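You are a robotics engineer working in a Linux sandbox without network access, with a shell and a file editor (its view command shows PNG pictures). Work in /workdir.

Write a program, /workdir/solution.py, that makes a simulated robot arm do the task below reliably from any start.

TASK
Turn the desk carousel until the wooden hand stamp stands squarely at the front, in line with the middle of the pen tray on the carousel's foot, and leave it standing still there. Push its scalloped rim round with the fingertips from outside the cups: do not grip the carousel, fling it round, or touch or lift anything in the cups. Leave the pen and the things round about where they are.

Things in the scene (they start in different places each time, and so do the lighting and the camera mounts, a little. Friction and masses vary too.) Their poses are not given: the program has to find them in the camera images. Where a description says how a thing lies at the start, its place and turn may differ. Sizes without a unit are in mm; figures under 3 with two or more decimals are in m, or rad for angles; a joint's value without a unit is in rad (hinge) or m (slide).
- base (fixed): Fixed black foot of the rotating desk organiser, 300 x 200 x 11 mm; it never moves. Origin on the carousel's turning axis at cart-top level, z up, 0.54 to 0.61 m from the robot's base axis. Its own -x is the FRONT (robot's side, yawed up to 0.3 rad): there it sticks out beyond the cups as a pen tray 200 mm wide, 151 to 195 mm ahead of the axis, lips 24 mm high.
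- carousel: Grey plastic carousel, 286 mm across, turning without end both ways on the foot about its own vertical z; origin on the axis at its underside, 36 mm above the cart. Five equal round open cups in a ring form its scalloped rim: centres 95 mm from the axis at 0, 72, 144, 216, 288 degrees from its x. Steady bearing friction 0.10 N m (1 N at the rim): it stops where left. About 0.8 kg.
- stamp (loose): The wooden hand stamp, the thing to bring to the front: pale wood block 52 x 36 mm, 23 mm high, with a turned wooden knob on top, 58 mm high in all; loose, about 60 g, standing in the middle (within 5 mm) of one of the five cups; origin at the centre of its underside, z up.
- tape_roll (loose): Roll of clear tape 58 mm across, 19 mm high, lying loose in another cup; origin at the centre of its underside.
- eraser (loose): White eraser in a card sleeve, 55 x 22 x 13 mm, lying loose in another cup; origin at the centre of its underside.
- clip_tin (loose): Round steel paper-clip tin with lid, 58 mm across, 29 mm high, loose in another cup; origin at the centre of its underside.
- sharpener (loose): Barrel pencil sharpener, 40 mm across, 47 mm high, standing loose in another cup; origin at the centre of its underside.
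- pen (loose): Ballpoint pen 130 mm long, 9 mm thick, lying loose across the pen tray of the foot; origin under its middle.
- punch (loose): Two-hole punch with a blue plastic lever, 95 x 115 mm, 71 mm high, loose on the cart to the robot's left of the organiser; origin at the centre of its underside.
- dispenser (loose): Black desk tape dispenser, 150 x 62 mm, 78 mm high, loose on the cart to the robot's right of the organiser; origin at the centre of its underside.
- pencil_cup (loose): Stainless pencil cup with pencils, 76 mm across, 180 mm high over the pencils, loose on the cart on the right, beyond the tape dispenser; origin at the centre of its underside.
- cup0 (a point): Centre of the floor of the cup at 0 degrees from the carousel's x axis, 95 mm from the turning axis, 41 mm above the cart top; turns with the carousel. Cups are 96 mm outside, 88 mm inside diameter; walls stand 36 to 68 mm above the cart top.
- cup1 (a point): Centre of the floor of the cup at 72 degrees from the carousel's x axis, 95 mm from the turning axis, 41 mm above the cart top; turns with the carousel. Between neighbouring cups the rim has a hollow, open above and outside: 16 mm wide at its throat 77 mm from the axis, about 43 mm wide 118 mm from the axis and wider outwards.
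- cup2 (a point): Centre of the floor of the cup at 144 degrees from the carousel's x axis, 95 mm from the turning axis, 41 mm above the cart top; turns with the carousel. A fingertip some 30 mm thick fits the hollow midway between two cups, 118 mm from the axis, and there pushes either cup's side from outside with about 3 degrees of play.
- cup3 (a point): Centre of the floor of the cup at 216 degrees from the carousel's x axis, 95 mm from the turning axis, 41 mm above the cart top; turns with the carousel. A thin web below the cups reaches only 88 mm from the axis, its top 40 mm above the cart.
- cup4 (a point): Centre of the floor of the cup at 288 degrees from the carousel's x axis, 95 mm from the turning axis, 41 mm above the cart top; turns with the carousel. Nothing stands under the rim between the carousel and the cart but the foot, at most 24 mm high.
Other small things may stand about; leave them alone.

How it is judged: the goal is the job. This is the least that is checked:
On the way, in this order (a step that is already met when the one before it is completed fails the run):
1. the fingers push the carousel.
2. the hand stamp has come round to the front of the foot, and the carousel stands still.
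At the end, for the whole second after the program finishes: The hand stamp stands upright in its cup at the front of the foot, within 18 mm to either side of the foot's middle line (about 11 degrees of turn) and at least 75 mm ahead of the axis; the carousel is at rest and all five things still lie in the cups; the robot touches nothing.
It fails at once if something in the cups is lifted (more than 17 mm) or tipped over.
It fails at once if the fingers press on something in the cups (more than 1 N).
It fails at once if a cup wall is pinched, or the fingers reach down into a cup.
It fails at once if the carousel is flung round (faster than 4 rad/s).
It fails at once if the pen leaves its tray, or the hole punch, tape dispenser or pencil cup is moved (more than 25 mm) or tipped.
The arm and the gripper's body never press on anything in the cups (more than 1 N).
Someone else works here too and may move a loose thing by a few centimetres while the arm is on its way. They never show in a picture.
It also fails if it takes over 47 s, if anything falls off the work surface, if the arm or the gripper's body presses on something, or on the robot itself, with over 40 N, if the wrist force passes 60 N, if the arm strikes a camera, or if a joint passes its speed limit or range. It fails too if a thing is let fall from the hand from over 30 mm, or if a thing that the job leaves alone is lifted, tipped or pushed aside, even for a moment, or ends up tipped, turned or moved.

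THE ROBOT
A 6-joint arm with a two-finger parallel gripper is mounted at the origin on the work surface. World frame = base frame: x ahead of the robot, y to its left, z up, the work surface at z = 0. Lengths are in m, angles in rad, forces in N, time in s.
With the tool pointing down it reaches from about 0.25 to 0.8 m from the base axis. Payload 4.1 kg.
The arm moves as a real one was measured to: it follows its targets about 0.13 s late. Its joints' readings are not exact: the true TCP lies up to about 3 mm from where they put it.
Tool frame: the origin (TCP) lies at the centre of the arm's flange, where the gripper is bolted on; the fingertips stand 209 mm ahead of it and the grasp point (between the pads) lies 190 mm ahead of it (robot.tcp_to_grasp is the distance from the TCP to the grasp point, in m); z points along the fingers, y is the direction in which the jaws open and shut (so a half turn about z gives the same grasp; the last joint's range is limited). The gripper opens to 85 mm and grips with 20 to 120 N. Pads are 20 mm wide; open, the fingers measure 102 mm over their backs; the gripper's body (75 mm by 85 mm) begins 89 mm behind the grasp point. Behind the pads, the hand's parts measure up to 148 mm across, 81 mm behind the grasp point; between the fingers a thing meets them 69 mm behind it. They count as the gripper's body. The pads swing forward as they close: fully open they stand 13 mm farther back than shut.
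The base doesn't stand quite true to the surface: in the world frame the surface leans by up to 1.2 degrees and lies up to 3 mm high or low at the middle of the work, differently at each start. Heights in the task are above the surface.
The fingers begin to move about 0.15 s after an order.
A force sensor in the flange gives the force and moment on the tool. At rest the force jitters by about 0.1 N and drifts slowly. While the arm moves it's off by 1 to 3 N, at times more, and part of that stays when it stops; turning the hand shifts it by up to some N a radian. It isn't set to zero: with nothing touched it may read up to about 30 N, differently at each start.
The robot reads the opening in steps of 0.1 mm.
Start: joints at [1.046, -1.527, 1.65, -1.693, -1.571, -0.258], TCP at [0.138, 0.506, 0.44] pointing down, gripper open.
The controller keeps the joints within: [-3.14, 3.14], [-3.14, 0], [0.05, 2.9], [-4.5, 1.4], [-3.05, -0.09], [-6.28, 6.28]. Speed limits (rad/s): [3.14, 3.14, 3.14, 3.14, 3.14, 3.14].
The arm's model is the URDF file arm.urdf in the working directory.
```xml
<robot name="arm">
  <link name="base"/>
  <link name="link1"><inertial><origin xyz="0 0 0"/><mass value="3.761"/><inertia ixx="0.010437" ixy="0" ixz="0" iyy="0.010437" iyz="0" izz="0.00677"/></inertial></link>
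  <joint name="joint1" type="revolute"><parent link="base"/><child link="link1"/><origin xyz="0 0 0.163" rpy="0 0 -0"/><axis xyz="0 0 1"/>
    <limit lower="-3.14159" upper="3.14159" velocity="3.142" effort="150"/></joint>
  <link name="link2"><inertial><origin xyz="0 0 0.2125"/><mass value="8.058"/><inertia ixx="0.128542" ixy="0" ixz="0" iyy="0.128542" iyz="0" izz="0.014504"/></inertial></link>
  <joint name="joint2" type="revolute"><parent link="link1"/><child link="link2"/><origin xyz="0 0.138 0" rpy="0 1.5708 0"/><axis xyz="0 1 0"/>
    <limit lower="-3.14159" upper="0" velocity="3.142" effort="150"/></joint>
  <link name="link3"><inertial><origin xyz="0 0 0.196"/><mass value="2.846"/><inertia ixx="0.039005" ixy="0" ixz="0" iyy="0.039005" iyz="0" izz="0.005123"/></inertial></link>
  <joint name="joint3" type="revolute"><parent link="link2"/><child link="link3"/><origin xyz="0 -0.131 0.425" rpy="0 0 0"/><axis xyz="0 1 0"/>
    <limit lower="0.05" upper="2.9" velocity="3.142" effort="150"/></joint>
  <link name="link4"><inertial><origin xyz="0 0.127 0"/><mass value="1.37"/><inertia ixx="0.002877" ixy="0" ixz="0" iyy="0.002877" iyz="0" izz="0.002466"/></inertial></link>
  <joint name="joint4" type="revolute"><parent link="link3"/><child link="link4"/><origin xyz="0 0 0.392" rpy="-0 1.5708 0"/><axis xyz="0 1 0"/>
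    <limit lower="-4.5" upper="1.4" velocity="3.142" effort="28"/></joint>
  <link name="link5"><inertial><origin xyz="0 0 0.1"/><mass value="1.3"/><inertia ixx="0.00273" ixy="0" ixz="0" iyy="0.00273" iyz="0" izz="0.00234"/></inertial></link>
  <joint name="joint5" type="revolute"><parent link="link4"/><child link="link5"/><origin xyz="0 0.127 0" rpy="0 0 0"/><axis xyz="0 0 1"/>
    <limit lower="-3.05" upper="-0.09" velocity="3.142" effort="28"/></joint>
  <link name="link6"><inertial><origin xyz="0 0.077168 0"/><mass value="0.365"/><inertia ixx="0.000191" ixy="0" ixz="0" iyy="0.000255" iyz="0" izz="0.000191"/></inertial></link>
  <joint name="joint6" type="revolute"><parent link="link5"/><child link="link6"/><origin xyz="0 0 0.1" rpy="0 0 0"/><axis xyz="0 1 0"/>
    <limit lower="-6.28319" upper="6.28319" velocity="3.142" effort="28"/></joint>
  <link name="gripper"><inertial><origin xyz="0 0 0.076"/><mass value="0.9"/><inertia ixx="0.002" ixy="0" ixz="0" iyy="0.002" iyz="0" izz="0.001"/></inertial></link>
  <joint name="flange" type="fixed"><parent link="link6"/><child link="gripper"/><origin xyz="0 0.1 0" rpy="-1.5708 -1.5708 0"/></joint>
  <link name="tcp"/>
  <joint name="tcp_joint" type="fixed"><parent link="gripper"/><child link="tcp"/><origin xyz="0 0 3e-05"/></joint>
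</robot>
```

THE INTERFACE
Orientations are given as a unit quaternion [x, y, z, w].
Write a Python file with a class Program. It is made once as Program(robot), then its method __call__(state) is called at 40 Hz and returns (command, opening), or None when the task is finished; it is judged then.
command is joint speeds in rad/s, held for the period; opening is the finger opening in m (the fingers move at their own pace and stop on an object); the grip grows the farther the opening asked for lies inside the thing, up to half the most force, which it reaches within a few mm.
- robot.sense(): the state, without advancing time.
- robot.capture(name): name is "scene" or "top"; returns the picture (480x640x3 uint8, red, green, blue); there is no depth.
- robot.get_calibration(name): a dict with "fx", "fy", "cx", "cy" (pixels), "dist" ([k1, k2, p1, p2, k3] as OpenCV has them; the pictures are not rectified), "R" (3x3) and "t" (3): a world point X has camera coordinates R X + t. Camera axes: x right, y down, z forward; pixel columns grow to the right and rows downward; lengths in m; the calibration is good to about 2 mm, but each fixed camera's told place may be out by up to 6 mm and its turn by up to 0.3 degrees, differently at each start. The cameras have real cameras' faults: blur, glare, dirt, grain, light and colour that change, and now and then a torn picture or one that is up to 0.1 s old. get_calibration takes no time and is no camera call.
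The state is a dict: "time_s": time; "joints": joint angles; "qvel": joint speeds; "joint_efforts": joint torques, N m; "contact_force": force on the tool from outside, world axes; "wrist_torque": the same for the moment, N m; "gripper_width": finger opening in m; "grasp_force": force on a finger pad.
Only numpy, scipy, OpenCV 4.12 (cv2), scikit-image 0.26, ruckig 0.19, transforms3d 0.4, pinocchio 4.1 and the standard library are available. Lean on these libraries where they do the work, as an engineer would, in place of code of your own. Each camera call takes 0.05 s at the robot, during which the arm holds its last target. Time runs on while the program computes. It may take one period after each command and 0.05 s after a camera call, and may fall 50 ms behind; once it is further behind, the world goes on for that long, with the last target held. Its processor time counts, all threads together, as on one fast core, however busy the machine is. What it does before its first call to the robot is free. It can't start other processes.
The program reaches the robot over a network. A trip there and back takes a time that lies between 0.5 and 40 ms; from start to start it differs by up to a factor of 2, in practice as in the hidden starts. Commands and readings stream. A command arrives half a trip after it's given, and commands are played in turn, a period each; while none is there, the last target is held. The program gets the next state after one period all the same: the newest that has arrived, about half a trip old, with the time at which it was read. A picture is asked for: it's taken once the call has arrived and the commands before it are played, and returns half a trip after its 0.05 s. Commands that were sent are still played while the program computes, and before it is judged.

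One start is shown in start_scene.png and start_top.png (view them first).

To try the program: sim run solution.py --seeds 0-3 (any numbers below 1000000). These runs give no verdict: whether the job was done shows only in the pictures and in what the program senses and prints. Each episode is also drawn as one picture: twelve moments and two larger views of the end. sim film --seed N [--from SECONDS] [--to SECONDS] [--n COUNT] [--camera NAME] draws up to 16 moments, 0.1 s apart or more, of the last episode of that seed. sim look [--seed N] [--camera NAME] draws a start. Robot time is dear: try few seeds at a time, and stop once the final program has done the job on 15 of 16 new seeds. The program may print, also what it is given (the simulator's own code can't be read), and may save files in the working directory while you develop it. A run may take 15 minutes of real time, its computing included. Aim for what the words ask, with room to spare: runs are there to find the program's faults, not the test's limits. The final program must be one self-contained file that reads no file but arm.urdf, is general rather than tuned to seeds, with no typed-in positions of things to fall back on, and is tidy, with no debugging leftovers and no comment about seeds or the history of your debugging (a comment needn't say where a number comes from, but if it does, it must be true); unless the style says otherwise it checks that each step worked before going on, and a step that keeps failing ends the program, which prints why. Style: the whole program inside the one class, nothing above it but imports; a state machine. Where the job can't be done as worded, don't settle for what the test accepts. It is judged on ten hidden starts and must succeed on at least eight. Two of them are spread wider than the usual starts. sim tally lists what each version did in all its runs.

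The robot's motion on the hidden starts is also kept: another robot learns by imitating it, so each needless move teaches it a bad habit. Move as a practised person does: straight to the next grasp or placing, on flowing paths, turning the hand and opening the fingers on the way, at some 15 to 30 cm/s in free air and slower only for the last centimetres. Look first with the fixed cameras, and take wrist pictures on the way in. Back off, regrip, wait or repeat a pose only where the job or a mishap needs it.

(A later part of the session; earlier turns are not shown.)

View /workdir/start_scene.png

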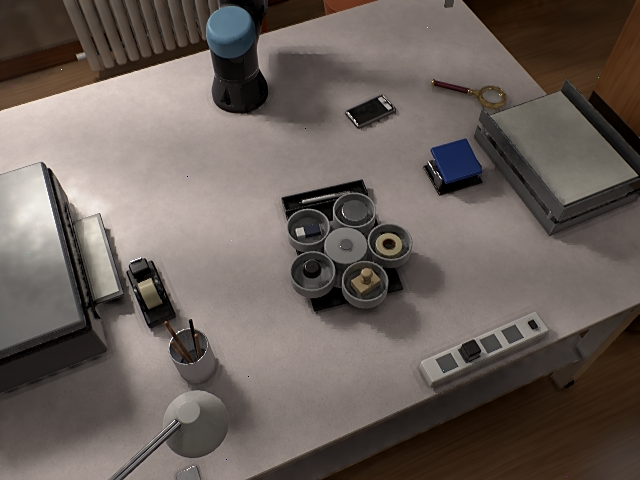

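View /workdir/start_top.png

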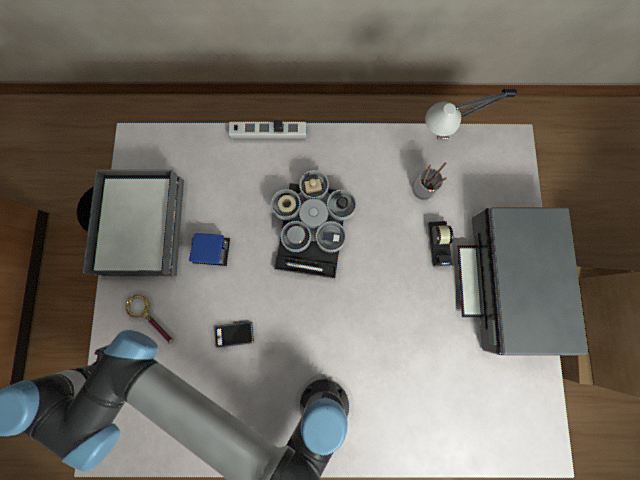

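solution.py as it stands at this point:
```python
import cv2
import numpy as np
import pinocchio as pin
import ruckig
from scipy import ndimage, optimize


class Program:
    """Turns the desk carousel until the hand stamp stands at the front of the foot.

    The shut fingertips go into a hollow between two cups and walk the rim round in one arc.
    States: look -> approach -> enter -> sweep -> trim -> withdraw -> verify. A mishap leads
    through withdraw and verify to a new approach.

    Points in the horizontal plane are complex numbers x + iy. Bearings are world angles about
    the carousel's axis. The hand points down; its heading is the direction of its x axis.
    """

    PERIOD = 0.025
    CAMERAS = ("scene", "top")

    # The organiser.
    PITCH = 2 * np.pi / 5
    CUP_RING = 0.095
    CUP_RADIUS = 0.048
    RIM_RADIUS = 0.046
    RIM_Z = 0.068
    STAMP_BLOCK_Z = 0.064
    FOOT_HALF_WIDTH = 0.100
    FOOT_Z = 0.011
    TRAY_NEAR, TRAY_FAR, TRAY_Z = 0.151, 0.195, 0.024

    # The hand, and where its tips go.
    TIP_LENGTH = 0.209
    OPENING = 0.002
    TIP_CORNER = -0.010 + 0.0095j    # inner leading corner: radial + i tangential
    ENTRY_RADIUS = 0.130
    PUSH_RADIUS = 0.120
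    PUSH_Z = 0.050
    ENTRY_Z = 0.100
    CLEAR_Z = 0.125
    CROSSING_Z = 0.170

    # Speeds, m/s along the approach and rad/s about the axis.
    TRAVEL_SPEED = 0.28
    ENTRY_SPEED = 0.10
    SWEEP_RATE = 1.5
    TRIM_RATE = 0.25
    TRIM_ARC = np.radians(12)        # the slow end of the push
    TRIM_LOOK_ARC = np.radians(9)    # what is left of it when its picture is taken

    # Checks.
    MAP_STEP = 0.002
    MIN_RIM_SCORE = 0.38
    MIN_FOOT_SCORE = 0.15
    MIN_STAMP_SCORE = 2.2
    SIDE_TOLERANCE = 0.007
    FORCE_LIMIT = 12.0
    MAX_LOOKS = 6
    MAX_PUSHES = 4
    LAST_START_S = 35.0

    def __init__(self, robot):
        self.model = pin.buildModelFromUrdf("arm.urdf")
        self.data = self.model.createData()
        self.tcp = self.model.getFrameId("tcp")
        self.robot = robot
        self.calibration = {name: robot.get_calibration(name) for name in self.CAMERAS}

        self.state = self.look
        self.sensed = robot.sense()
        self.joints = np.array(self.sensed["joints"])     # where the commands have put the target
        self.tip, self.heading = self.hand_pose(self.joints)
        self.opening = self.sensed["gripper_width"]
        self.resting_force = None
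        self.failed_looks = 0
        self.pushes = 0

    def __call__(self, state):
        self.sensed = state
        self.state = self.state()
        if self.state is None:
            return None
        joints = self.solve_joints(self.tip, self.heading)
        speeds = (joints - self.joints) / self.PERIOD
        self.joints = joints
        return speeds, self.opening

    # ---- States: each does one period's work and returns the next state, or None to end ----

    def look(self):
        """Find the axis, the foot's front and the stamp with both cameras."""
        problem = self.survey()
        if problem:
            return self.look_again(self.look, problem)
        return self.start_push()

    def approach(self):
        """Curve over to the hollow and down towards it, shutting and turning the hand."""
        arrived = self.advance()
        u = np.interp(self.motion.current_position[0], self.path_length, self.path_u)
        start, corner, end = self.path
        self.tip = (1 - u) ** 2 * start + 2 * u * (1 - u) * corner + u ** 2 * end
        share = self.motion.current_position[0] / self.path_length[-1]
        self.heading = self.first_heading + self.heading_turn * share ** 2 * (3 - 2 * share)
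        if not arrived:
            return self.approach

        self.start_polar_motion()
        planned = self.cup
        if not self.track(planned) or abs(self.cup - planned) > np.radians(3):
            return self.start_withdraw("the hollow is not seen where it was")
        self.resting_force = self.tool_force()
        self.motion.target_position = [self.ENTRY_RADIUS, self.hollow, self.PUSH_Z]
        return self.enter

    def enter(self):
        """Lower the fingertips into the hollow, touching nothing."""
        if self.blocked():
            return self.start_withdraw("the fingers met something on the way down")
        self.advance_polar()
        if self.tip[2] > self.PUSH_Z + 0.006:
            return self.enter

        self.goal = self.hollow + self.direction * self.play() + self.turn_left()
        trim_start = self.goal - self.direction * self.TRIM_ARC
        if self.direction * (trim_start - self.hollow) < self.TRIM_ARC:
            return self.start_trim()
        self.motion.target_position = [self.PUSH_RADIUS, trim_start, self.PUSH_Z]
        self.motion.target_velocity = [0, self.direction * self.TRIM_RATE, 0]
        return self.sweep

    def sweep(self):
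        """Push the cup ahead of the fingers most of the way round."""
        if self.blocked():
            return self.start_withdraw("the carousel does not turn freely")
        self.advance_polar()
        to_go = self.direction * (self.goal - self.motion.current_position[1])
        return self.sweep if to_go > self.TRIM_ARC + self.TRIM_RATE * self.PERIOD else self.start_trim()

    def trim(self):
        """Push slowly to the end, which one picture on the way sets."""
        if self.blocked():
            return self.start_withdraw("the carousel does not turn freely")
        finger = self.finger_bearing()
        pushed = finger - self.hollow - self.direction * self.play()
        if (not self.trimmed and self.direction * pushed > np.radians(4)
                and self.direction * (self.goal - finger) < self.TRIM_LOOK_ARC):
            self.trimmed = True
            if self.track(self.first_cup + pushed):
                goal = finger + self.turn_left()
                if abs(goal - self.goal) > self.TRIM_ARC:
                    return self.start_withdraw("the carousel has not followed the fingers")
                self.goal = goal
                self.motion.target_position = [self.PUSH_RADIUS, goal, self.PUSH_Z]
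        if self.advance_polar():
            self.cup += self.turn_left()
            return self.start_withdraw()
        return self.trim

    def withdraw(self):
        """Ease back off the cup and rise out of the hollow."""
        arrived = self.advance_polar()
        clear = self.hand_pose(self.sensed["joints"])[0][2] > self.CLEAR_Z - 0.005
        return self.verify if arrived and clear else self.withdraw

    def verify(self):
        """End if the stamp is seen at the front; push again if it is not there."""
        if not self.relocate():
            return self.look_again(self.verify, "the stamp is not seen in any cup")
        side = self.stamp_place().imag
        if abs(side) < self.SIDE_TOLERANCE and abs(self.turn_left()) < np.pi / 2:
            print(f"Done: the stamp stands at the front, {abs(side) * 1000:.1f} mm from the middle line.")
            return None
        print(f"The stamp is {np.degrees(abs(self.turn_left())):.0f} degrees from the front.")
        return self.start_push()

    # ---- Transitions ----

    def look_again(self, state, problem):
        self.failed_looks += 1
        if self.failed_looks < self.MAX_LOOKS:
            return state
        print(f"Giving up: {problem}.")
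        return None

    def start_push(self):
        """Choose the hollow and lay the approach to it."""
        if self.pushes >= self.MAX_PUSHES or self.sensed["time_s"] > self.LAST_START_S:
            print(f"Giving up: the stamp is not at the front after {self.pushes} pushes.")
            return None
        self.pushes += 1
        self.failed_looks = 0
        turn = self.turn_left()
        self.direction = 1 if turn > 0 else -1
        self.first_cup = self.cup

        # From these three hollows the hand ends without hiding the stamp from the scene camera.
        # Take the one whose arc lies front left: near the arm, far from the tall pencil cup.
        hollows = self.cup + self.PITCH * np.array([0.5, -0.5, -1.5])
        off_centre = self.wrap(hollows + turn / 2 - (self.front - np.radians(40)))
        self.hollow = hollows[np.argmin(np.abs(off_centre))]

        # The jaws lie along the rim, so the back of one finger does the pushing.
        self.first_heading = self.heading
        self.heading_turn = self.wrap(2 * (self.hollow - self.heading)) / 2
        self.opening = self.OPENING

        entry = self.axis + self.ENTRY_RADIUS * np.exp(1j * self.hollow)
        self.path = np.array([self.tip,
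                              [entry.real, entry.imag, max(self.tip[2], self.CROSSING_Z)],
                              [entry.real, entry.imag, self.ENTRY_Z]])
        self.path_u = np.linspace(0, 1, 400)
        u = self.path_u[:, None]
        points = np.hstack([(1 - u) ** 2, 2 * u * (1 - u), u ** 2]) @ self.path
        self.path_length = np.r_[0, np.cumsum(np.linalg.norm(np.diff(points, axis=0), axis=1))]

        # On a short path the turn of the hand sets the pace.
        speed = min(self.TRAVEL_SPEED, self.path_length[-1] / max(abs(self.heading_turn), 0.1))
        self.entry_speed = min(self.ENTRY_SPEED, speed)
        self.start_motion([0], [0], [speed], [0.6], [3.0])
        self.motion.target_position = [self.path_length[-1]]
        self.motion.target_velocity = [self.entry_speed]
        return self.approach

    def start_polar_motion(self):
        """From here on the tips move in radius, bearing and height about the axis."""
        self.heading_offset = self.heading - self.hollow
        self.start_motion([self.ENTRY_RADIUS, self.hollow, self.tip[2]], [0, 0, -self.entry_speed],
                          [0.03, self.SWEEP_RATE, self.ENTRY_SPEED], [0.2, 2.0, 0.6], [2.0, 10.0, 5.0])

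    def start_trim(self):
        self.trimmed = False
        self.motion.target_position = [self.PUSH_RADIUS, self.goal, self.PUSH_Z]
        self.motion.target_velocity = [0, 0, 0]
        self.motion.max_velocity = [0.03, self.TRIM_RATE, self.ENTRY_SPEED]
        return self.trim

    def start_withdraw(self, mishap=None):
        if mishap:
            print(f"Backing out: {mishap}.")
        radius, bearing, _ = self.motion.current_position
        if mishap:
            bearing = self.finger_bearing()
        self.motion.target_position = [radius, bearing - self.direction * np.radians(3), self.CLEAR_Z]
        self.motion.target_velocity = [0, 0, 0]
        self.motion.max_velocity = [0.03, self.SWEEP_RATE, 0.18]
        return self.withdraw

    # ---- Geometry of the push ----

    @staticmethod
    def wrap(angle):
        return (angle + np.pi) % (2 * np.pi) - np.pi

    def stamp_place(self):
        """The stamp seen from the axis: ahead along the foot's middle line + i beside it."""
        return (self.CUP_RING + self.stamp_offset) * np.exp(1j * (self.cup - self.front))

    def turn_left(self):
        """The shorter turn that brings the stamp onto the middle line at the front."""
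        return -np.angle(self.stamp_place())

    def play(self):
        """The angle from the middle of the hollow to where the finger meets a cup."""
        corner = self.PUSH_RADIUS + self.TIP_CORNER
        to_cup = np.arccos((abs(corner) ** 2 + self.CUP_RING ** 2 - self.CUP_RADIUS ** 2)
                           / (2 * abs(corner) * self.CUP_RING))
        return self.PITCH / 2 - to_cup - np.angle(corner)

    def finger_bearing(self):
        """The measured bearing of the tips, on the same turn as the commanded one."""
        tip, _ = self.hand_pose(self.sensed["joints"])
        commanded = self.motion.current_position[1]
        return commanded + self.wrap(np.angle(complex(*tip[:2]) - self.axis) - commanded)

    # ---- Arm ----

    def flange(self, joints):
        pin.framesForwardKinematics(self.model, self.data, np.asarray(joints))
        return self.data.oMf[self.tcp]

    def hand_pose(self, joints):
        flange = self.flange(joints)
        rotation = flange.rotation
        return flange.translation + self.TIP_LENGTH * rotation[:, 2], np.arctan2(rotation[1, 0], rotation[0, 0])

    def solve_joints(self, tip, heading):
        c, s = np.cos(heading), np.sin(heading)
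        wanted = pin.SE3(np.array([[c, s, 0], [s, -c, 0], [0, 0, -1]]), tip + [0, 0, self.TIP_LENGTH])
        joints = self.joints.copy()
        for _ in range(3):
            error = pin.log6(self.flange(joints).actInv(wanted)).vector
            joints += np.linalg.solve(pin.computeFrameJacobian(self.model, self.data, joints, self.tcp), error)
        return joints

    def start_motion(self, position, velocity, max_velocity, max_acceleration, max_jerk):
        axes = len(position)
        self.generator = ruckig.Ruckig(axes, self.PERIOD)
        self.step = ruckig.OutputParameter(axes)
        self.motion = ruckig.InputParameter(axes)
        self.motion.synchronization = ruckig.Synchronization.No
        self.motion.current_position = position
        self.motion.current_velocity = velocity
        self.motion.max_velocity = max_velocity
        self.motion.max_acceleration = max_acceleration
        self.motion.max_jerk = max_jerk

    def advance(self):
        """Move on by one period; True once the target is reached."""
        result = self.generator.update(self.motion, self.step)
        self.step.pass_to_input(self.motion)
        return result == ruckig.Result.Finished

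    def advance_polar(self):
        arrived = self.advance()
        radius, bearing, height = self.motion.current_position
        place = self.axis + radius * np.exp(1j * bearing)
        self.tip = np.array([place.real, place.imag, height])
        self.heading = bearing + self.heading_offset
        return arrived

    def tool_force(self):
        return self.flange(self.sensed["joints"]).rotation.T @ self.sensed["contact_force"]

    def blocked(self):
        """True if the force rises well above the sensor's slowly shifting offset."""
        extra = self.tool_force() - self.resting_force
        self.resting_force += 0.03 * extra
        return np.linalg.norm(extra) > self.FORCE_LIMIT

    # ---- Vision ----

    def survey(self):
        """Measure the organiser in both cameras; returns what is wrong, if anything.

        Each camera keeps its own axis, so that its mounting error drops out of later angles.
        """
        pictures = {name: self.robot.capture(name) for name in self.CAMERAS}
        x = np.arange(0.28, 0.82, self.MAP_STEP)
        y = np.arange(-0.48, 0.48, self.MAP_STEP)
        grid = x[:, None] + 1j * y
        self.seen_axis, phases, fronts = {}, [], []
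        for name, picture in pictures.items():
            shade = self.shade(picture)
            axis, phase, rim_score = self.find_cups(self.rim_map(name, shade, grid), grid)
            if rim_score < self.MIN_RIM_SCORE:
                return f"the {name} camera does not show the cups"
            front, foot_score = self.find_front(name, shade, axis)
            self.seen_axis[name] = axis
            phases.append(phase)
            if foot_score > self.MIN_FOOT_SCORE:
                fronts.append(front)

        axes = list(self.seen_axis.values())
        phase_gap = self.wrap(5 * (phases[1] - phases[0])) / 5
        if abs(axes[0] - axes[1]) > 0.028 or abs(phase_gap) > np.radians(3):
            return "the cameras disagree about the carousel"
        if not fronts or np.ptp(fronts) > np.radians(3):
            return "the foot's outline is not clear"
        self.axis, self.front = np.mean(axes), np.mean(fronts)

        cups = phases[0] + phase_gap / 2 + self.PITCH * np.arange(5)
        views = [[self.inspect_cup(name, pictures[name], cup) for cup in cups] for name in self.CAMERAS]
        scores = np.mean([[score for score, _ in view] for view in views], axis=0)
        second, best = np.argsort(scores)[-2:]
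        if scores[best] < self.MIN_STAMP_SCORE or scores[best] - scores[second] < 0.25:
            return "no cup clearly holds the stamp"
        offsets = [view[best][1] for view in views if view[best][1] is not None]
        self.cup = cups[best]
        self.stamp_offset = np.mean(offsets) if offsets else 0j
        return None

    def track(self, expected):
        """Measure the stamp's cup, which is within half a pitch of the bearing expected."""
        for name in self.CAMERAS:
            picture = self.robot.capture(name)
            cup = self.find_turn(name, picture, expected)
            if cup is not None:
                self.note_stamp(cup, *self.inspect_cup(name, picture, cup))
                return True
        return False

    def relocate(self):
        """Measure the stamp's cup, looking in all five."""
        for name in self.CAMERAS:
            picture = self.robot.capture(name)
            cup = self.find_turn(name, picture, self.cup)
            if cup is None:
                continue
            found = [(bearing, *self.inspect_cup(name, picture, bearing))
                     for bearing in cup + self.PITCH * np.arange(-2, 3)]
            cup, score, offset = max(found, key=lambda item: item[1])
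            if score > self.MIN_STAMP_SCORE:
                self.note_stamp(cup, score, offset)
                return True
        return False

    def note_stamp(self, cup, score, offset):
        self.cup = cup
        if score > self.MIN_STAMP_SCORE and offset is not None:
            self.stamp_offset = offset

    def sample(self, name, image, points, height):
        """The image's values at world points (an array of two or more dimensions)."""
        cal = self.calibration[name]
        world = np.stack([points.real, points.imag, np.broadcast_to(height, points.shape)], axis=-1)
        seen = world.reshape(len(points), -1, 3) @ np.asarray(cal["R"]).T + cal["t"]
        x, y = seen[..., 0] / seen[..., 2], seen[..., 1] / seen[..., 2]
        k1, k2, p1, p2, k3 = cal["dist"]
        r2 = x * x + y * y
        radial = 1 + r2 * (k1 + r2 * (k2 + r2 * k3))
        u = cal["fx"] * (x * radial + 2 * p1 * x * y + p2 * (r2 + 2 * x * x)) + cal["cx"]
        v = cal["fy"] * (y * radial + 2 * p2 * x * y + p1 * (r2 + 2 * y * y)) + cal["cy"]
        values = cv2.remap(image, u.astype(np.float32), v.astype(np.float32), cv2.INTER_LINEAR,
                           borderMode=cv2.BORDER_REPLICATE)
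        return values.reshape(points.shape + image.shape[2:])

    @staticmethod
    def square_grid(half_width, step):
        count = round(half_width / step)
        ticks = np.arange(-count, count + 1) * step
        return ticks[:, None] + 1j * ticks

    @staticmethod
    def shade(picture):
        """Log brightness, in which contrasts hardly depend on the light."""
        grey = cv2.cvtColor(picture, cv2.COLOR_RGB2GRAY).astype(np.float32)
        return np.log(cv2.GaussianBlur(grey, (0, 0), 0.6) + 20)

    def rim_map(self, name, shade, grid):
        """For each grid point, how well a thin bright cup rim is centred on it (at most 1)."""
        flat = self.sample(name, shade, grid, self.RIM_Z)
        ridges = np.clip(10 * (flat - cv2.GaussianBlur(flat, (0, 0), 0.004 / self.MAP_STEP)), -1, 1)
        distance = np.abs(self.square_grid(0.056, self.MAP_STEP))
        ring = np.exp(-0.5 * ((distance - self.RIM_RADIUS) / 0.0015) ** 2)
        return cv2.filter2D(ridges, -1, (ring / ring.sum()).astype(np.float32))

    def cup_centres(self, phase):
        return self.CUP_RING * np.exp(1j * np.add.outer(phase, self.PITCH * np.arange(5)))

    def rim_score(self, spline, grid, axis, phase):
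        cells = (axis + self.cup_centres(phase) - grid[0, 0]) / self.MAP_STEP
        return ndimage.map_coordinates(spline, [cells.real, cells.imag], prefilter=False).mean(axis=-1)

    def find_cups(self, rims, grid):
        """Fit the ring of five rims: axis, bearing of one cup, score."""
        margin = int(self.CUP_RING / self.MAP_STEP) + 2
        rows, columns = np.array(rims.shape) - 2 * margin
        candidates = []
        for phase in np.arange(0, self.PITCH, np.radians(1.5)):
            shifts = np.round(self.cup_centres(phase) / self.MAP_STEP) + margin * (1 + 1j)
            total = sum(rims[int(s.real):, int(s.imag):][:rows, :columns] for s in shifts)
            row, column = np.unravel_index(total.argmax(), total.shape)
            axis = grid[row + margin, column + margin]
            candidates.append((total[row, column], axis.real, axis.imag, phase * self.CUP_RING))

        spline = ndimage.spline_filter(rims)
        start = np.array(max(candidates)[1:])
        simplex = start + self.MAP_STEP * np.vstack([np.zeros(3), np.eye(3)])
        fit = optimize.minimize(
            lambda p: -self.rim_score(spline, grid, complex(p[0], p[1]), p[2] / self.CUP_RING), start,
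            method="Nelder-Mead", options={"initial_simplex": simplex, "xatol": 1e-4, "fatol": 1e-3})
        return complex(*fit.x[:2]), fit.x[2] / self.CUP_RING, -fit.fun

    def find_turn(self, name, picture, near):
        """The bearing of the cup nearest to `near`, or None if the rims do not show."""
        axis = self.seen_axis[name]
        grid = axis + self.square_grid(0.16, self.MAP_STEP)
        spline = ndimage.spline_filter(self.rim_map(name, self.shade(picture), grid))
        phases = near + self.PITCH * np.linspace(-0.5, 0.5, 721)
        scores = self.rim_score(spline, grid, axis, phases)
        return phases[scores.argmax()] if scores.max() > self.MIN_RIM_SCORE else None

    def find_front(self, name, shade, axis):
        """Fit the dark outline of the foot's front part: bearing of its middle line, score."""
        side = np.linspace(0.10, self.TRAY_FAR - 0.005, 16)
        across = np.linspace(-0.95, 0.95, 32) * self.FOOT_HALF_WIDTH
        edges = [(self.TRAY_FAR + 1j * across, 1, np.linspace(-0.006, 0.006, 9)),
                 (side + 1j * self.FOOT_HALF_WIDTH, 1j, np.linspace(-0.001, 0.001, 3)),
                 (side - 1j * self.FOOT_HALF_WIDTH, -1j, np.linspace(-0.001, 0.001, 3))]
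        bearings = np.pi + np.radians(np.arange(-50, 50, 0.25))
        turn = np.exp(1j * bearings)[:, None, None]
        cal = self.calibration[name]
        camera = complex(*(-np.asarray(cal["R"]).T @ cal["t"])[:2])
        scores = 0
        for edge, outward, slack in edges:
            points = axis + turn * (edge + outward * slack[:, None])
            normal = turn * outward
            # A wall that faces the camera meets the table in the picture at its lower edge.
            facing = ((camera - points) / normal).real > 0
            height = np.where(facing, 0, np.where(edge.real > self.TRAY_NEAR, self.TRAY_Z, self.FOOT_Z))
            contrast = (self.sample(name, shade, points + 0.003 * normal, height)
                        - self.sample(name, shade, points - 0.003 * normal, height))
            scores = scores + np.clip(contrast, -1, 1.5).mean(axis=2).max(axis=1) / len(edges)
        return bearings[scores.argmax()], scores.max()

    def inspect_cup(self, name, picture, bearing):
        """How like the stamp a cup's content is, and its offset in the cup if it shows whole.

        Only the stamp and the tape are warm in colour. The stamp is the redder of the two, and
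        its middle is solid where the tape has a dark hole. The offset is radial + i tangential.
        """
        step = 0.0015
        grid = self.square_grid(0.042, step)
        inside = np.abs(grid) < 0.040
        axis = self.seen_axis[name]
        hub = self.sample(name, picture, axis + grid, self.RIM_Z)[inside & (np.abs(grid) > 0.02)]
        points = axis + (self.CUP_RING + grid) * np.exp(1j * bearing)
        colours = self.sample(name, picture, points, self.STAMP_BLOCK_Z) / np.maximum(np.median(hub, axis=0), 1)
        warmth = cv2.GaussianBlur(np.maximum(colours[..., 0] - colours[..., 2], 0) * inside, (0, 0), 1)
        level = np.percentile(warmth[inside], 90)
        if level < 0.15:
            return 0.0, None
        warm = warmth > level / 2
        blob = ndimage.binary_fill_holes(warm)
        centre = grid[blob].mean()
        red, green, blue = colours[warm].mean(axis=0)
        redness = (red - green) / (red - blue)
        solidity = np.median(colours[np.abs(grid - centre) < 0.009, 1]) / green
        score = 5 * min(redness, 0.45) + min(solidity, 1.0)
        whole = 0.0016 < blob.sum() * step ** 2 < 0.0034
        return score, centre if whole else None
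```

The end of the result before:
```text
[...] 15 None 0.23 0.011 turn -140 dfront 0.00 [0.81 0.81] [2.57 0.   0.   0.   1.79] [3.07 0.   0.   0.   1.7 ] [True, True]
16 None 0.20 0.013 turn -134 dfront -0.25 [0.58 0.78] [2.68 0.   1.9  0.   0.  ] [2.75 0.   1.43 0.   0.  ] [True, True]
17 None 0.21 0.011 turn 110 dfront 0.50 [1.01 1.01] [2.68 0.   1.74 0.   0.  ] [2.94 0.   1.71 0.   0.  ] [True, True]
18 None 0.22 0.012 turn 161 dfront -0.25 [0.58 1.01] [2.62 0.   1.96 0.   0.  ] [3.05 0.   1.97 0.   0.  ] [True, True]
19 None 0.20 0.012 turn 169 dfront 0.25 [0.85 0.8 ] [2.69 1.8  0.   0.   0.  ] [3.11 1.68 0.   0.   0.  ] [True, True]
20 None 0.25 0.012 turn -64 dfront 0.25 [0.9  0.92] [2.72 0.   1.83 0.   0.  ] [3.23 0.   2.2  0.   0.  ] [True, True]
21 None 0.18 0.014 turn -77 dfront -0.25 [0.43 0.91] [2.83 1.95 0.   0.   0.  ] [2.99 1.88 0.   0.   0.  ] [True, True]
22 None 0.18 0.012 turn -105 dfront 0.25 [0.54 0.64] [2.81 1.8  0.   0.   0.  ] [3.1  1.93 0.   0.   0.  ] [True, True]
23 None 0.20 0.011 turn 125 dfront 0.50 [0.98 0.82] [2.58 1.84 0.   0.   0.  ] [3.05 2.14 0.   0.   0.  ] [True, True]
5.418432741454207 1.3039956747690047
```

```bash
cd /workdir; mkdir -p logs; cat > tail.txt <<'E'

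import pickle, time
Base=Program
class Program(Base):
    def __init__(s, robot):
        s.L=[];s.P=[];s.T=[]
        class W:
            def __getattr__(w,n): return getattr(robot,n)
            def capture(w,n):
                p=robot.capture(n);s.P.append((s.sensed['time_s'],n,p));return p
        Base.__init__(s,W()); s.real=robot
    def find_turn(s,name,picture,near):
        r=Base.find_turn(s,name,picture,near)
        axis=s.seen_axis[name];grid=axis+s.square_grid(0.16,s.MAP_STEP)
        if r is not None:
            sc=s.rim_score(ndimage.spline_filter(s.rim_map(name,s.shade(picture),grid)),grid,axis,np.array([r]))[0]
            a,b=s.inspect_cup(name,picture,r)
            print(' t%.2f %s %s rim %.2f d_exp %.1f stamp %.2f off %s was %s'%(s.sensed['time_s'],s.state.__name__,name,sc,np.degrees(r-near),a,None if b is None else np.round(b*1e3,1),np.round(s.stamp_offset*1e3,1)))
        else: print(' no rims',name)
        return r
    def __call__(s,st):
        n=s.state.__name__
        r=Base.__call__(s,st)
        if n=='look' and r is not None: print(' turn',np.degrees(s.turn_left()).round(),'axis',np.round(s.axis,3))
        s.L.append((st['time_s'],n,s.tip.copy(),s.hand_pose(st['joints'])[0],s.tool_force(),st['joints'],s.joints.copy(),None if s.resting_force is None else s.tool_force()-s.resting_force,st['gripper_width']))
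        if r is None:
            fn='logs/%d.pkl'%time.time_ns();pickle.dump(dict(L=s.L,P=s.P,cal=s.calibration,axis=s.axis,seen=s.seen_axis,front=s.front),open(fn,'wb'))
            m={}
            for l in s.L:
                if l[1] in('enter','sweep','trim'): m[l[1]]=round(max(m.get(l[1],0),np.linalg.norm(l[7])),1)
            print(fn,{k:float(v) for k,v in m.items()})
        return r
E
cat solution.py tail.txt > dbg.py; sim run dbg.py --seeds 0-2 --film; ls pics
```

```text
seed 0: ran (8.97 s, 0.07 s of it while the program computed)
  peaks (forces smoothed over 0.04 s; joint_speed as a share of its limit): {'wrist_N': 11.87, 'joint_speed': 0.6}
  printed:
     turn 104.0 axis (0.583-0.009j)
     t2.82 approach scene rim 0.68 d_exp 0.1 stamp 2.55 off (-0.4-2.8j) was (-1-2.9j)
     t5.64 trim scene rim 0.67 d_exp -4.9 stamp 2.69 off (-0.1-4.2j) was (-0.4-2.8j)
     t7.62 verify scene rim 0.67 d_exp 0.4 stamp 2.73 off (-0.3-3.9j) was (-0.1-4.2j)
    Done: the stamp stands at the front, 1.0 mm from the middle line.
    logs/1799218440770336191.pkl {'enter': 1.7, 'sweep': 7.3, 'trim': 4.7}
seed 1: ran (9.91 s, 0.06 s of it while the program computed)
  peaks (forces smoothed over 0.04 s; joint_speed as a share of its limit): {'wrist_N': 3.8, 'joint_speed': 0.62}
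  printed:
     turn -153.0 axis (0.517-0.022j)
     t3.38 approach scene rim 0.81 d_exp 0.0 stamp 2.68 off (1.5-3.7j) was (-0.2-3.9j)
     t6.78 trim scene rim 0.77 d_exp 3.8 stamp 2.74 off (1-4.8j) was (1.5-3.7j)
     t8.56 verify scene rim 0.80 d_exp 0.5 stamp 2.62 off (0.8-4.1j) was (1-4.8j)
    Done: the stamp stands at the front, 1.6 mm from the middle line.
    logs/1799218443090621813.pkl {'enter': 1.6, 'sweep': 7.4, 'trim': 5.3}
seed 2: ran (9.31 s, 0.06 s of it while the program computed)
  peaks (forces smoothed over 0.04 s; joint_speed as a share of its limit): {'wrist_N': 10.55, 'joint_speed': 0.61}
  printed:
     turn 160.0 axis (0.528+0.096j)
     t2.78 approach scene rim 0.72 d_exp 0.3 stamp 2.66 off (-2.8+1.2j) was (-2.9+1.6j)
     t6.26 trim scene rim 0.66 d_exp -1.1 stamp 2.65 off (-2.5+0.4j) was (-2.8+1.2j)
     t7.96 verify scene rim 0.70 d_exp 0.4 stamp 2.60 off (-2.2+0.6j) was (-2.5+0.4j)
    Done: the stamp stands at the front, 0.8 mm from the middle line.
    logs/1799218440973216120.pkl {'enter': 1.8, 'sweep': 8.1, 'trim': 3.0}
seed 0 drawn, picture: /workdir/pics/film_27_0.png
seed 1 drawn, picture: /workdir/pics/film_27_1.png
seed 2 drawn, picture: /workdir/pics/film_27_2.png
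3 run
film_27_0.png
film_27_1.png
film_27_2.png
```

View /workdir/pics/film_27_0.png

```bash
cd /workdir; cat > pl.py <<'E'
import pickle,sys,numpy as np
np.set_printoptions(linewidth=200,suppress=True,precision=1)
d=pickle.load(open(sys.argv[1],'rb'));L=d['L'];ax=d['axis']
def pol(p):
    z=complex(*p[:2])-ax;return np.array([abs(z)*1e3,np.degrees(np.angle(-z)),p[2]*1e3])
for i,l in enumerate(L):
    if i%3==0 and i>1:print('%.3f'%l[0],l[1],pol(l[2]),pol(l[3]),'v%.2f'%(np.linalg.norm(l[3]-L[i-2][3])/(l[0]-L[i-2][0]+1e-9)),l[4]-L[0][4],'%.1f'%(l[8]*1e3))
print((L[-1][5]-L[-1][6])*1e3)
E
python pl.py logs/1799218440770336191.pkl
```

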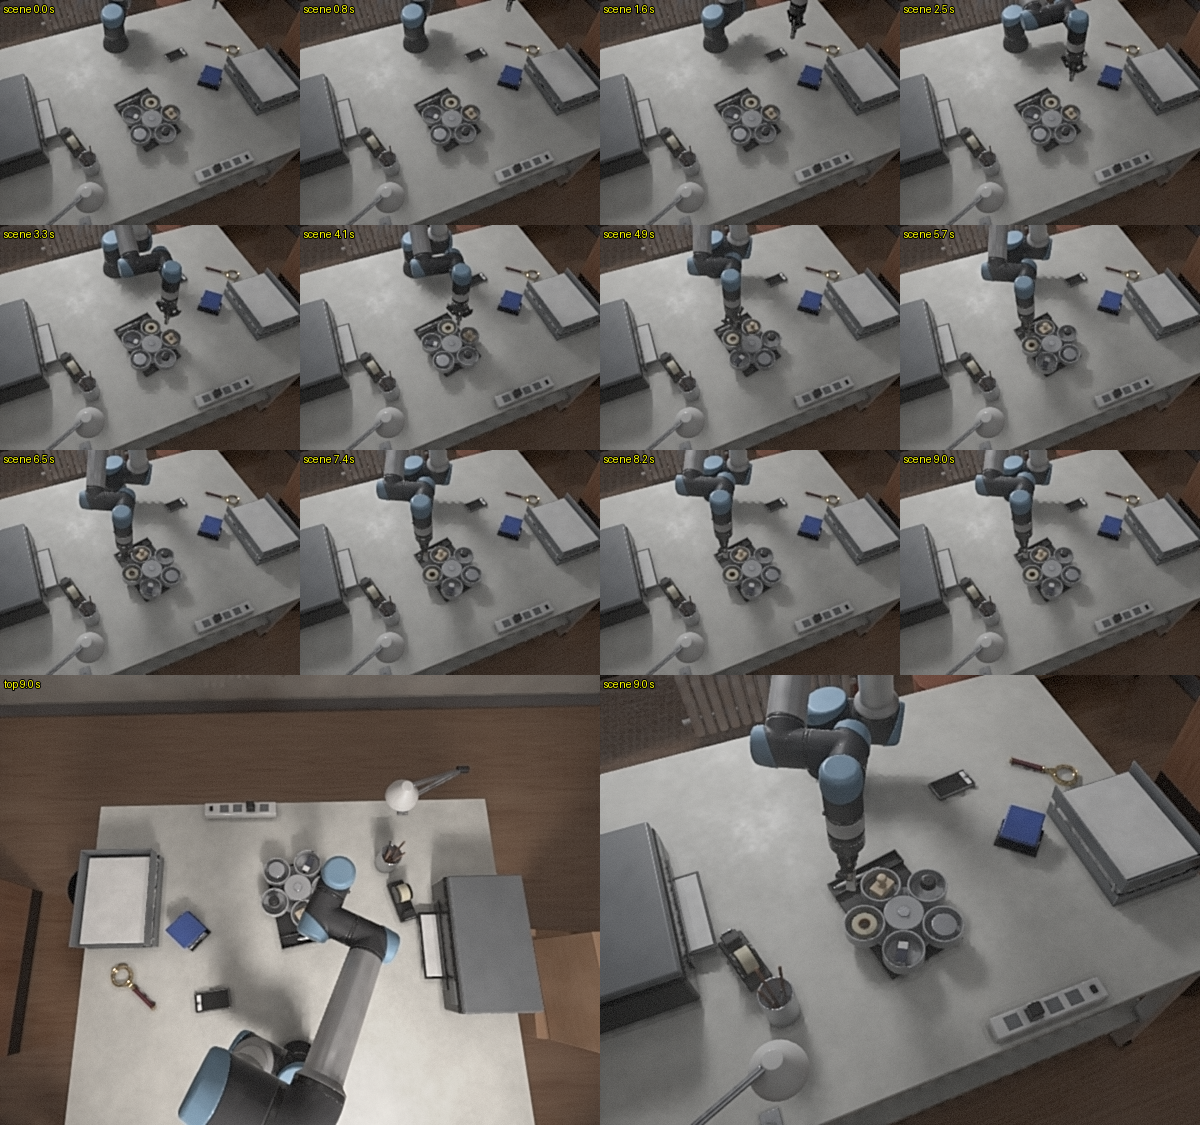

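```text
0.242 approach [680.4 -49.2 230.6] [680.6 -49.2 230.7] v0.00 [-0.  0. -0.] 85.4
0.317 approach [679.  -49.2 230.6] [680.6 -49.2 230.7] v0.00 [-0.2 -0.1 -0.1] 85.4
0.392 approach [675.  -49.2 230.6] [680.  -49.2 230.6] v0.01 [ 0.1 -0.5 -0. ] 75.7
0.467 approach [667.7 -49.2 230.6] [678.1 -49.2 230.6] v0.03 [ 0.3 -1.2  0.6] 64.5
0.542 approach [657.  -49.3 230.6] [673.7 -49.2 230.6] v0.07 [ 0.4 -1.3  0.9] 53.2
0.617 approach [642.9 -49.3 230.5] [666.2 -49.2 230.6] v0.11 [ 0.6 -1.3  0.3] 42.0
0.692 approach [625.6 -49.3 230.3] [655.5 -49.3 230.6] v0.15 [ 0.7 -2.   0.1] 30.8
0.767 approach [605.9 -49.4 230. ] [641.5 -49.3 230.5] v0.19 [ 0.1 -2.3 -1. ] 19.4
0.842 approach [585.  -49.4 229.6] [624.4 -49.4 230.3] v0.23 [-0.2 -0.6  0.4] 8.2
0.917 approach [564.  -49.5 229. ] [605.2 -49.4 230. ] v0.26 [-0.1 -0.4  1.1] 2.1
0.992 approach [543.1 -49.6 228.3] [584.8 -49.5 229.6] v0.27 [ 0.5 -0.2  0.6] 2.1
1.067 approach [522.1 -49.6 227.5] [564.  -49.5 229.1] v0.28 [ 1.  -0.4 -0. ] 2.1
1.142 approach [501.1 -49.7 226.5] [543.1 -49.6 228.4] v0.28 [0.3 0.2 0.1] 2.1
1.217 approach [480.2 -49.8 225.3] [522.2 -49.7 227.5] v0.28 [0.1 1.1 0.9] 2.1
1.292 approach [459.2 -49.9 223.9] [501.3 -49.8 226.5] v0.28 [-1.3 -0.5  0.2] 2.1
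1.367 approach [438.3 -50.  222.4] [480.3 -49.9 225.3] v0.28 [1.2 0.1 0.8] 2.1
1.442 approach [417.4 -50.1 220.6] [459.4 -49.9 223.9] v0.28 [-2.   0.8  0.4] 2.1
1.517 approach [396.5 -50.2 218.6] [438.5 -50.  222.4] v0.28 [-0.3  1.1  0.2] 2.1
1.592 approach [375.6 -50.3 216.3] [417.6 -50.2 220.6] v0.28 [-0.5  0.6 -0.5] 2.1
1.667 approach [354.8 -50.5 213.7] [396.8 -50.3 218.6] v0.28 [-2.1  1.5 -0.1] 2.1
1.742 approach [334.1 -50.7 210.7] [375.9 -50.4 216.2] v0.28 [-1.6  1.7 -0.2] 2.1
1.817 approach [313.4 -50.8 207.3] [355.2 -50.6 213.6] v0.28 [-1.8  1.3  0.8] 2.1
1.892 approach [292.8 -51.1 203.5] [334.4 -50.7 210.6] v0.28 [-2.5  2.6 -0.3] 2.1
1.967 approach [272.2 -51.3 199.1] [313.7 -50.9 207.2] v0.28 [-3.6  2.1  0.2] 2.1
2.042 approach [251.9 -51.6 194.1] [293.1 -51.2 203.4] v0.28 [-3.   2.3  0.3] 2.1
2.117 approach [231.8 -51.9 188.3] [272.6 -51.4 199. ] v0.28 [-3.1  0.8 -0.9] 2.1
2.192 approach [212.  -52.3 181.5] [252.3 -51.7 193.9] v0.28 [-3.2  1.   0.2] 2.1
2.267 approach [192.7 -52.8 173.4] [232.2 -52.  188.1] v0.28 [-3.1  1.6 -0.9] 2.1
2.342 approach [174.2 -53.3 163.7] [212.5 -52.4 181.2] v0.28 [-3.5  2.5 -0. ] 2.1
2.417 approach [157.8 -53.9 152.2] [193.2 -52.9 173. ] v0.28 [-4.1  2.  -0.2] 2.1
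2.492 approach [145.  -54.4 139.6] [175.1 -53.4 163.2] v0.27 [-4.3  0.9  0.4] 2.1
2.567 approach [136.7 -54.8 127.3] [159.2 -54.  151.9] v0.26 [-5.4  1.8 -0.7] 2.1
2.642 approach [132.4 -55.  116.6] [146.9 -54.4 139.7] v0.23 [-5.3  2.   0.2] 2.1
2.717 approach [130.5 -55.1 107.8] [138.6 -54.8 127.9] v0.19 [-4.1  2.7  1. ] 2.1
2.792 approach [130.  -55.2 100.1] [133.7 -55.  117.4] v0.15 [-4.9  2.3  0.6] 2.1
2.917 enter [130.  -55.2  95. ] [130.8 -55.  104.2] v0.10 [-4.8  2.4  1.1] 2.1
2.992 enter [130.  -55.2  87.5] [130.2 -55.1 100.1] v0.06 [-4.8  1.4 -0.5] 2.1
3.067 enter [130.  -55.2  80. ] [130.  -55.2  94.3] v0.08 [-4.6  2.  -0.5] 2.1
3.142 enter [130.  -55.2  72.5] [130.  -55.2  87.4] v0.09 [-4.9  1.5 -0.3] 2.1
3.217 enter [130.  -55.2  65. ] [130.  -55.2  80. ] v0.10 [-5.   1.4 -0.8] 2.1
3.292 enter [130.  -55.2  57.8] [130.  -55.2  72.6] v0.10 [-4.6  1.6  0.1] 2.1
3.367 sweep [130.  -55.1  52.4] [130.  -55.2  65.1] v0.10 [-5.3  0.9 -0.1] 2.1
3.442 sweep [129.4 -55.   50.3] [130.  -55.1  58.4] v0.09 [-4.5  1.7 -0.1] 2.1
3.517 sweep [127.7 -54.4  50. ] [129.9 -55.1  53.6] v0.06 [-4.2  2.   0.8] 2.1
3.592 sweep [125.5 -53.2  50. ] [129.  -54.8  51.2] v0.03 [-4.   2.1  0.5] 2.1
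3.667 sweep [123.3 -51.4  50. ] [127.5 -54.1  50.4] v0.03 [-4.4  2.   0.2] 2.1
3.742 sweep [121.3 -48.9  50. ] [125.4 -52.9  50.1] v0.05 [-4.5  1.7  0.2] 2.1
3.817 sweep [120.2 -45.8  50. ] [123.3 -51.1  50. ] v0.06 [-5.6  3.1  0.1] 2.1
3.892 sweep [120. -42.  50.] [121.4 -48.7  50. ] v0.08 [-5.4  2.6  0.7] 2.1
3.967 sweep [120.  -37.6  50. ] [120.6 -45.6  50. ] v0.09 [-1.7  3.6 -0.3] 1.9
4.042 sweep [120.  -32.6  50. ] [120.4 -41.8  49.9] v0.11 [-1.4  2.9 -1.9] 2.1
4.117 sweep [120.  -26.9  50. ] [120.2 -37.4  49.9] v0.13 [-3.5  2.5 -0.4] 2.1
4.192 sweep [120.  -20.7  50. ] [120.  -32.4  49.9] v0.14 [-4.5  2.2  0.7] 2.1
4.267 sweep [120.  -14.3  50. ] [119.8 -26.7  49.8] v0.16 [-5.4  2.   1.7] 2.1
4.342 sweep [120.   -7.9  50. ] [119.6 -20.7  49.8] v0.17 [-5.5  1.4  2.8] 2.1
4.417 sweep [120.   -1.4  50. ] [119.5 -14.4  49.8] v0.18 [-5.5  2.   1.7] 2.1
4.492 sweep [120.   5.  50.] [119.5  -8.   49.8] v0.18 [-6.9  1.7  2.7] 2.1
4.567 sweep [120.   11.3  50. ] [119.4  -1.6  49.8] v0.18 [-7.7  0.7  2.6] 2.1
4.642 sweep [120.   17.1  50. ] [119.5   4.8  49.7] v0.18 [-7.5 -0.6  2.4] 2.1
4.717 sweep [120.   22.4  50. ] [119.7  10.9  49.6] v0.17 [-5.7 -1.4  2.1] 2.1
4.792 sweep [120.  27.  50.] [119.8  16.7  49.6] v0.16 [-5.3 -1.9  2.6] 2.1
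4.867 sweep [120.  31.  50.] [120.   21.9  49.6] v0.14 [-5.4 -2.9  1.9] 2.1
4.942 sweep [120.   34.3  50. ] [120.1  26.5  49.6] v0.13 [-5.6 -3.   1.8] 2.1
5.017 sweep [120.  37.  50.] [120.3  30.5  49.6] v0.11 [-4.7 -4.   2.6] 2.1
5.092 sweep [120.  39.  50.] [120.5  33.8  49.6] v0.09 [-4.2 -3.4  3.3] 2.1
5.167 sweep [120.   40.5  50. ] [120.6  36.5  49.6] v0.07 [-2.9 -4.9  2.6] 2.1
5.242 sweep [120.   41.7  50. ] [120.6  38.6  49.6] v0.06 [-4.2 -4.7  2.3] 2.1
5.317 trim [120.   42.7  50. ] [120.7  40.2  49.7] v0.04 [-3.9 -4.4  2.8] 2.1
5.392 trim [120.   43.8  50. ] [120.8  41.5  49.6] v0.03 [-3.4 -4.   2. ] 2.1
5.467 trim [120.   44.9  50. ] [120.8  42.6  49.6] v0.03 [-2.6 -4.   1.8] 2.1
5.542 trim [120.  46.  50.] [120.9  43.7  49.6] v0.03 [-2.  -4.7  2.2] 2.1
5.617 trim [120.  47.  50.] [121.   44.8  49.6] v0.03 [-1.3 -4.1  1.9] 2.1
5.742 trim [120.   48.1  50. ] [121.1  46.4  49.6] v0.03 [-1.2 -5.4  2.1] 2.1
5.817 trim [120.   49.2  50. ] [121.1  47.1  49.6] v0.02 [-0.6 -4.8  2.5] 2.1
5.892 trim [120.   50.2  50. ] [121.2  48.   49.6] v0.03 [ 0.8 -5.3  2.6] 2.1
5.967 trim [120.   51.3  50. ] [121.2  49.1  49.5] v0.03 [ 0.8 -5.6  2.3] 2.1
6.042 trim [120.   52.4  50. ] [121.3  50.1  49.5] v0.03 [ 1.4 -5.5  3. ] 2.1
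6.117 trim [120.   53.5  50. ] [120.9  51.2  49.7] v0.03 [-4.8 -5.2  1.2] 2.1
6.192 trim [120.   54.5  50. ] [120.7  52.3  49.8] v0.03 [-3.5 -5.6  1.5] 2.1
6.267 trim [120.   55.6  50. ] [120.7  53.4  49.8] v0.03 [-2.5 -5.3  1.7] 2.1
6.342 trim [120.   56.7  50. ] [120.8  54.5  49.8] v0.03 [-2.6 -5.6  1.7] 2.1
6.417 trim [120.   57.8  50. ] [120.9  55.5  49.7] v0.03 [-1.7 -5.   2.2] 2.1
6.492 trim [120.   58.8  50. ] [120.9  56.6  49.7] v0.03 [-1.2 -5.4  2.4] 2.1
6.567 trim [120.   59.5  50. ] [121.   57.7  49.7] v0.03 [-0.  -5.8  2.7] 2.1
6.642 trim [120.   59.8  50. ] [121.1  58.6  49.7] v0.03 [-1.5 -5.9  1.3] 2.1
6.717 trim [120.   59.9  50. ] [120.6  59.3  49.8] v0.02 [-5.4 -6.4  0.5] 2.1
6.792 withdraw [120.   59.9  50.1] [120.6  59.7  49.9] v0.01 [-4.8 -5.9  0.7] 2.1
6.867 withdraw [120.   59.7  51.6] [120.6  59.8  49.9] v0.00 [-4.8 -5.7  1.4] 2.1
6.942 withdraw [120.   59.1  56.2] [120.4  59.7  50.3] v0.01 [-7.5 -5.8  2.1] 2.1
7.017 withdraw [120.   58.4  64.2] [120.1  59.4  52.5] v0.04 [-9.5 -7.1  1. ] 2.1
7.092 withdraw [120.   57.6  75.5] [120.   58.9  57.4] v0.07 [-9.8 -6.4  0.8] 2.1
7.167 withdraw [120.   57.1  88.6] [120.   58.3  65.4] v0.12 [-10.6  -6.7  -0. ] 2.1
7.242 withdraw [120.   56.9 101.6] [120.   57.6  76.3] v0.15 [-10.3  -7.1   1.6] 2.1
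7.317 withdraw [120.   56.9 112.4] [120.   57.2  88.7] v0.17 [-10.1  -6.9   0.2] 2.1
7.392 withdraw [120.   56.9 119.8] [120.   57.1 100.9] v0.16 [-9.9 -6.4 -1.2] 2.1
7.467 withdraw [120.   56.9 123.8] [119.9  57.  111.1] v0.13 [-10.   -6.6  -0.3] 2.1
7.542 withdraw [120.   56.9 125. ] [119.9  57.  118.4] v0.09 [-10.7  -6.5  -0.2] 2.1
7.617 verify [120.   56.9 125. ] [120.   57.  122.5] v0.05 [-10.   -6.8  -0.1] 2.1
[ 0.   2.4  4.3 -7.6 -0.  -0.1]
```

```bash
cd /workdir; python - <<'E'
s=open('solution.py').read()
def rep(a,b,n=1):
    global s
    assert s.count(a)>=1,a
    s=s.replace(a,b)
rep("""    The shut fingertips go into a hollow between two cups and walk the rim round in one arc.
""","""    The shut fingertips go into a hollow between two cups and walk the rim round in one arc.
    The hand keeps its heading meanwhile: the tips then rub outwards along the cup they push,
    and do not wedge into the hollow when the arc is a little off the true axis.

""")
rep("""    TIP_CORNER = -0.010 + 0.0095j    # inner leading corner: radial + i tangential
    ENTRY_RADIUS = 0.130
    PUSH_RADIUS = 0.120
    PUSH_Z = 0.050
""","""    TIP_RADIUS = 0.011               # the shut tips, taken as round
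    PUSH_RADIUS = 0.125
    PUSH_Z = 0.051
""")
rep("self.ENTRY_RADIUS * np.exp","self.PUSH_RADIUS * np.exp")
rep("[self.ENTRY_RADIUS, self.hollow, self.PUSH_Z]","[self.hollow, self.PUSH_Z]")
rep("[self.PUSH_RADIUS, trim_start, self.PUSH_Z]","[trim_start, self.PUSH_Z]")
rep("[0, self.direction * self.TRIM_RATE, 0]","[self.direction * self.TRIM_RATE, 0]")
rep("current_position[1]","current_position[0]")
rep("[self.PUSH_RADIUS, goal, self.PUSH_Z]","[goal, self.PUSH_Z]")
rep("[self.PUSH_RADIUS, self.goal, self.PUSH_Z]","[self.goal, self.PUSH_Z]")
rep("target_velocity = [0, 0, 0]","target_velocity = [0, 0]")
rep("[0.03, self.TRIM_RATE, self.ENTRY_SPEED]","[self.TRIM_RATE, self.ENTRY_SPEED]")
rep("[0.03, self.SWEEP_RATE, 0.18]","[self.SWEEP_RATE, self.RISE_SPEED]")
rep("    ENTRY_SPEED = 0.10\n","    ENTRY_SPEED = 0.10\n    RISE_SPEED = 0.18\n")
rep("""        # The jaws lie along the rim, so the back of one finger does the pushing.
""","""        # The hand's wide side runs along the foot's middle line, clear of the things beside it.
""")
rep("self.wrap(2 * (self.hollow - self.heading)) / 2","self.wrap(2 * (self.front + np.pi / 2 - self.heading)) / 2")
rep("""        # On a short path the turn of the hand sets the pace.
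        speed = min(self.TRAVEL_SPEED, self.path_length[-1] / max(abs(self.heading_turn), 0.1))
        self.entry_speed = min(self.ENTRY_SPEED, speed)
        self.start_motion([0], [0], [speed], [0.6], [3.0])
""","""        self.start_motion([0], [0], [self.TRAVEL_SPEED], [0.6], [3.0])
""")
rep("[self.entry_speed]","[self.ENTRY_SPEED]")
a=s.index("    def start_polar_motion");b=s.index("    def start_trim")
s=s[:a]+'''    def start_arc_motion(self):
        """From here on the tips move in bearing and height, at a fixed distance from the axis."""
        self.start_motion([self.hollow, self.tip[2]], [0, -self.ENTRY_SPEED],
                          [self.SWEEP_RATE, self.ENTRY_SPEED], [2.0, 0.6], [10.0, 5.0])

'''+s[b:]
rep("start_polar_motion","start_arc_motion");rep("advance_polar","advance_arc")
rep("""        radius, bearing, _ = self.motion.current_position
        if mishap:
            bearing = self.finger_bearing()
        self.motion.target_position = [radius, bearing -""","""        bearing = self.finger_bearing() if mishap else self.motion.current_position[0]
        self.motion.target_position = [bearing -""")
a=s.index("        corner = self.PUSH_RADIUS");b=s.index("    def finger_bearing")
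s=s[:a]+'''        reach = self.CUP_RADIUS + self.TIP_RADIUS
        to_cup = np.arccos((self.PUSH_RADIUS ** 2 + self.CUP_RING ** 2 - reach ** 2)
                           / (2 * self.PUSH_RADIUS * self.CUP_RING))
        return self.PITCH / 2 - to_cup

'''+s[b:]
rep("radius, bearing, height = self","bearing, height = self")
rep("self.axis + radius * np.exp","self.axis + self.PUSH_RADIUS * np.exp")
rep("        self.heading = bearing + self.heading_offset\n","")
open('solution.py','w').write(s)
E
cat solution.py tail.txt > dbg.py; sim run dbg.py --seeds 0-3
```

```text
seed 0: ran (8.9 s)
  peaks (forces smoothed over 0.04 s; joint_speed as a share of its limit): {'wrist_N': 2.45, 'joint_speed': 0.3}
  printed:
     turn 104.0 axis (0.583-0.009j)
     t2.75 approach scene rim 0.69 d_exp 0.1 stamp 2.69 off (-0.4-3j) was (-1-2.9j)
     t5.62 trim scene rim 0.68 d_exp -4.2 stamp 2.68 off (-0.7-4.5j) was (-0.4-3j)
     t7.55 verify scene rim 0.69 d_exp -0.8 stamp 2.60 off (-0.5-3.8j) was (-0.7-4.5j)
    Done: the stamp stands at the front, 0.6 mm from the middle line.
    logs/1799218579162184671.pkl {'enter': 1.6, 'sweep': 3.2, 'trim': 1.3}
seed 1: ran (9.75 s)
  peaks (forces smoothed over 0.04 s; joint_speed as a share of its limit): {'wrist_N': 1.8, 'joint_speed': 0.35}
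  printed:
     turn -153.0 axis (0.517-0.022j)
     t3.30 approach scene rim 0.80 d_exp 0.0 stamp 2.77 off (1.6-3.8j) was (-0.2-3.9j)
     t6.75 trim scene rim 0.77 d_exp 1.8 stamp 2.70 off (1.2-4.6j) was (1.6-3.8j)
     t8.40 verify scene rim 0.80 d_exp 1.1 stamp 2.64 off (1-4.1j) was (1.2-4.6j)
    Done: the stamp stands at the front, 2.3 mm from the middle line.
    logs/1799218581161320256.pkl {'enter': 1.5, 'sweep': 2.8, 'trim': 1.6}
seed 2: ran (9.33 s, 0.06 s of it while the program computed)
  peaks (forces smoothed over 0.04 s; joint_speed as a share of its limit): {'wrist_N': 3.08, 'joint_speed': 0.24}
  printed:
     turn 160.0 axis (0.528+0.096j)
     t2.78 approach scene rim 0.71 d_exp 0.3 stamp 2.72 off (-2.9+1.3j) was (-2.9+1.6j)
     t6.31 trim scene rim 0.68 d_exp -0.8 stamp 2.62 off (-2.4+0.3j) was (-2.9+1.3j)
     t7.98 verify scene rim 0.68 d_exp -0.7 stamp 2.73 off (-2.6+0.5j) was (-2.4+0.3j)
    Done: the stamp stands at the front, 0.9 mm from the middle line.
    logs/1799218578201331956.pkl {'enter': 1.8, 'sweep': 7.9, 'trim': 1.2}
seed 3: ran (8.07 s, 0.05 s of it while the program computed)
  peaks (forces smoothed over 0.04 s; joint_speed as a share of its limit): {'wrist_N': 2.08, 'joint_speed': 0.28}
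  printed:
     turn 88.0 axis (0.526+0.102j)
     t2.40 approach scene rim 0.71 d_exp 0.3 stamp 2.75 off (0.5-4.4j) was (0.5-2.5j)
     t5.10 trim scene rim 0.72 d_exp -1.1 stamp 2.69 off (-0.8-4j) was (0.5-4.4j)
     t6.72 verify scene rim 0.75 d_exp -1.2 stamp 2.67 off (-0.2-4j) was (-0.8-4j)
    Done: the stamp stands at the front, 2.0 mm from the middle line.
    logs/1799218577356550329.pkl {'enter': 1.9, 'sweep': 6.5, 'trim': 1.3}
seed 0 drawn, picture: /workdir/pics/film_31_0.png
seed 1 drawn, picture: /workdir/pics/film_31_1.png
seed 2 drawn, picture: /workdir/pics/film_31_2.png
seed 3 drawn, picture: /workdir/pics/film_31_3.png
4 run
```

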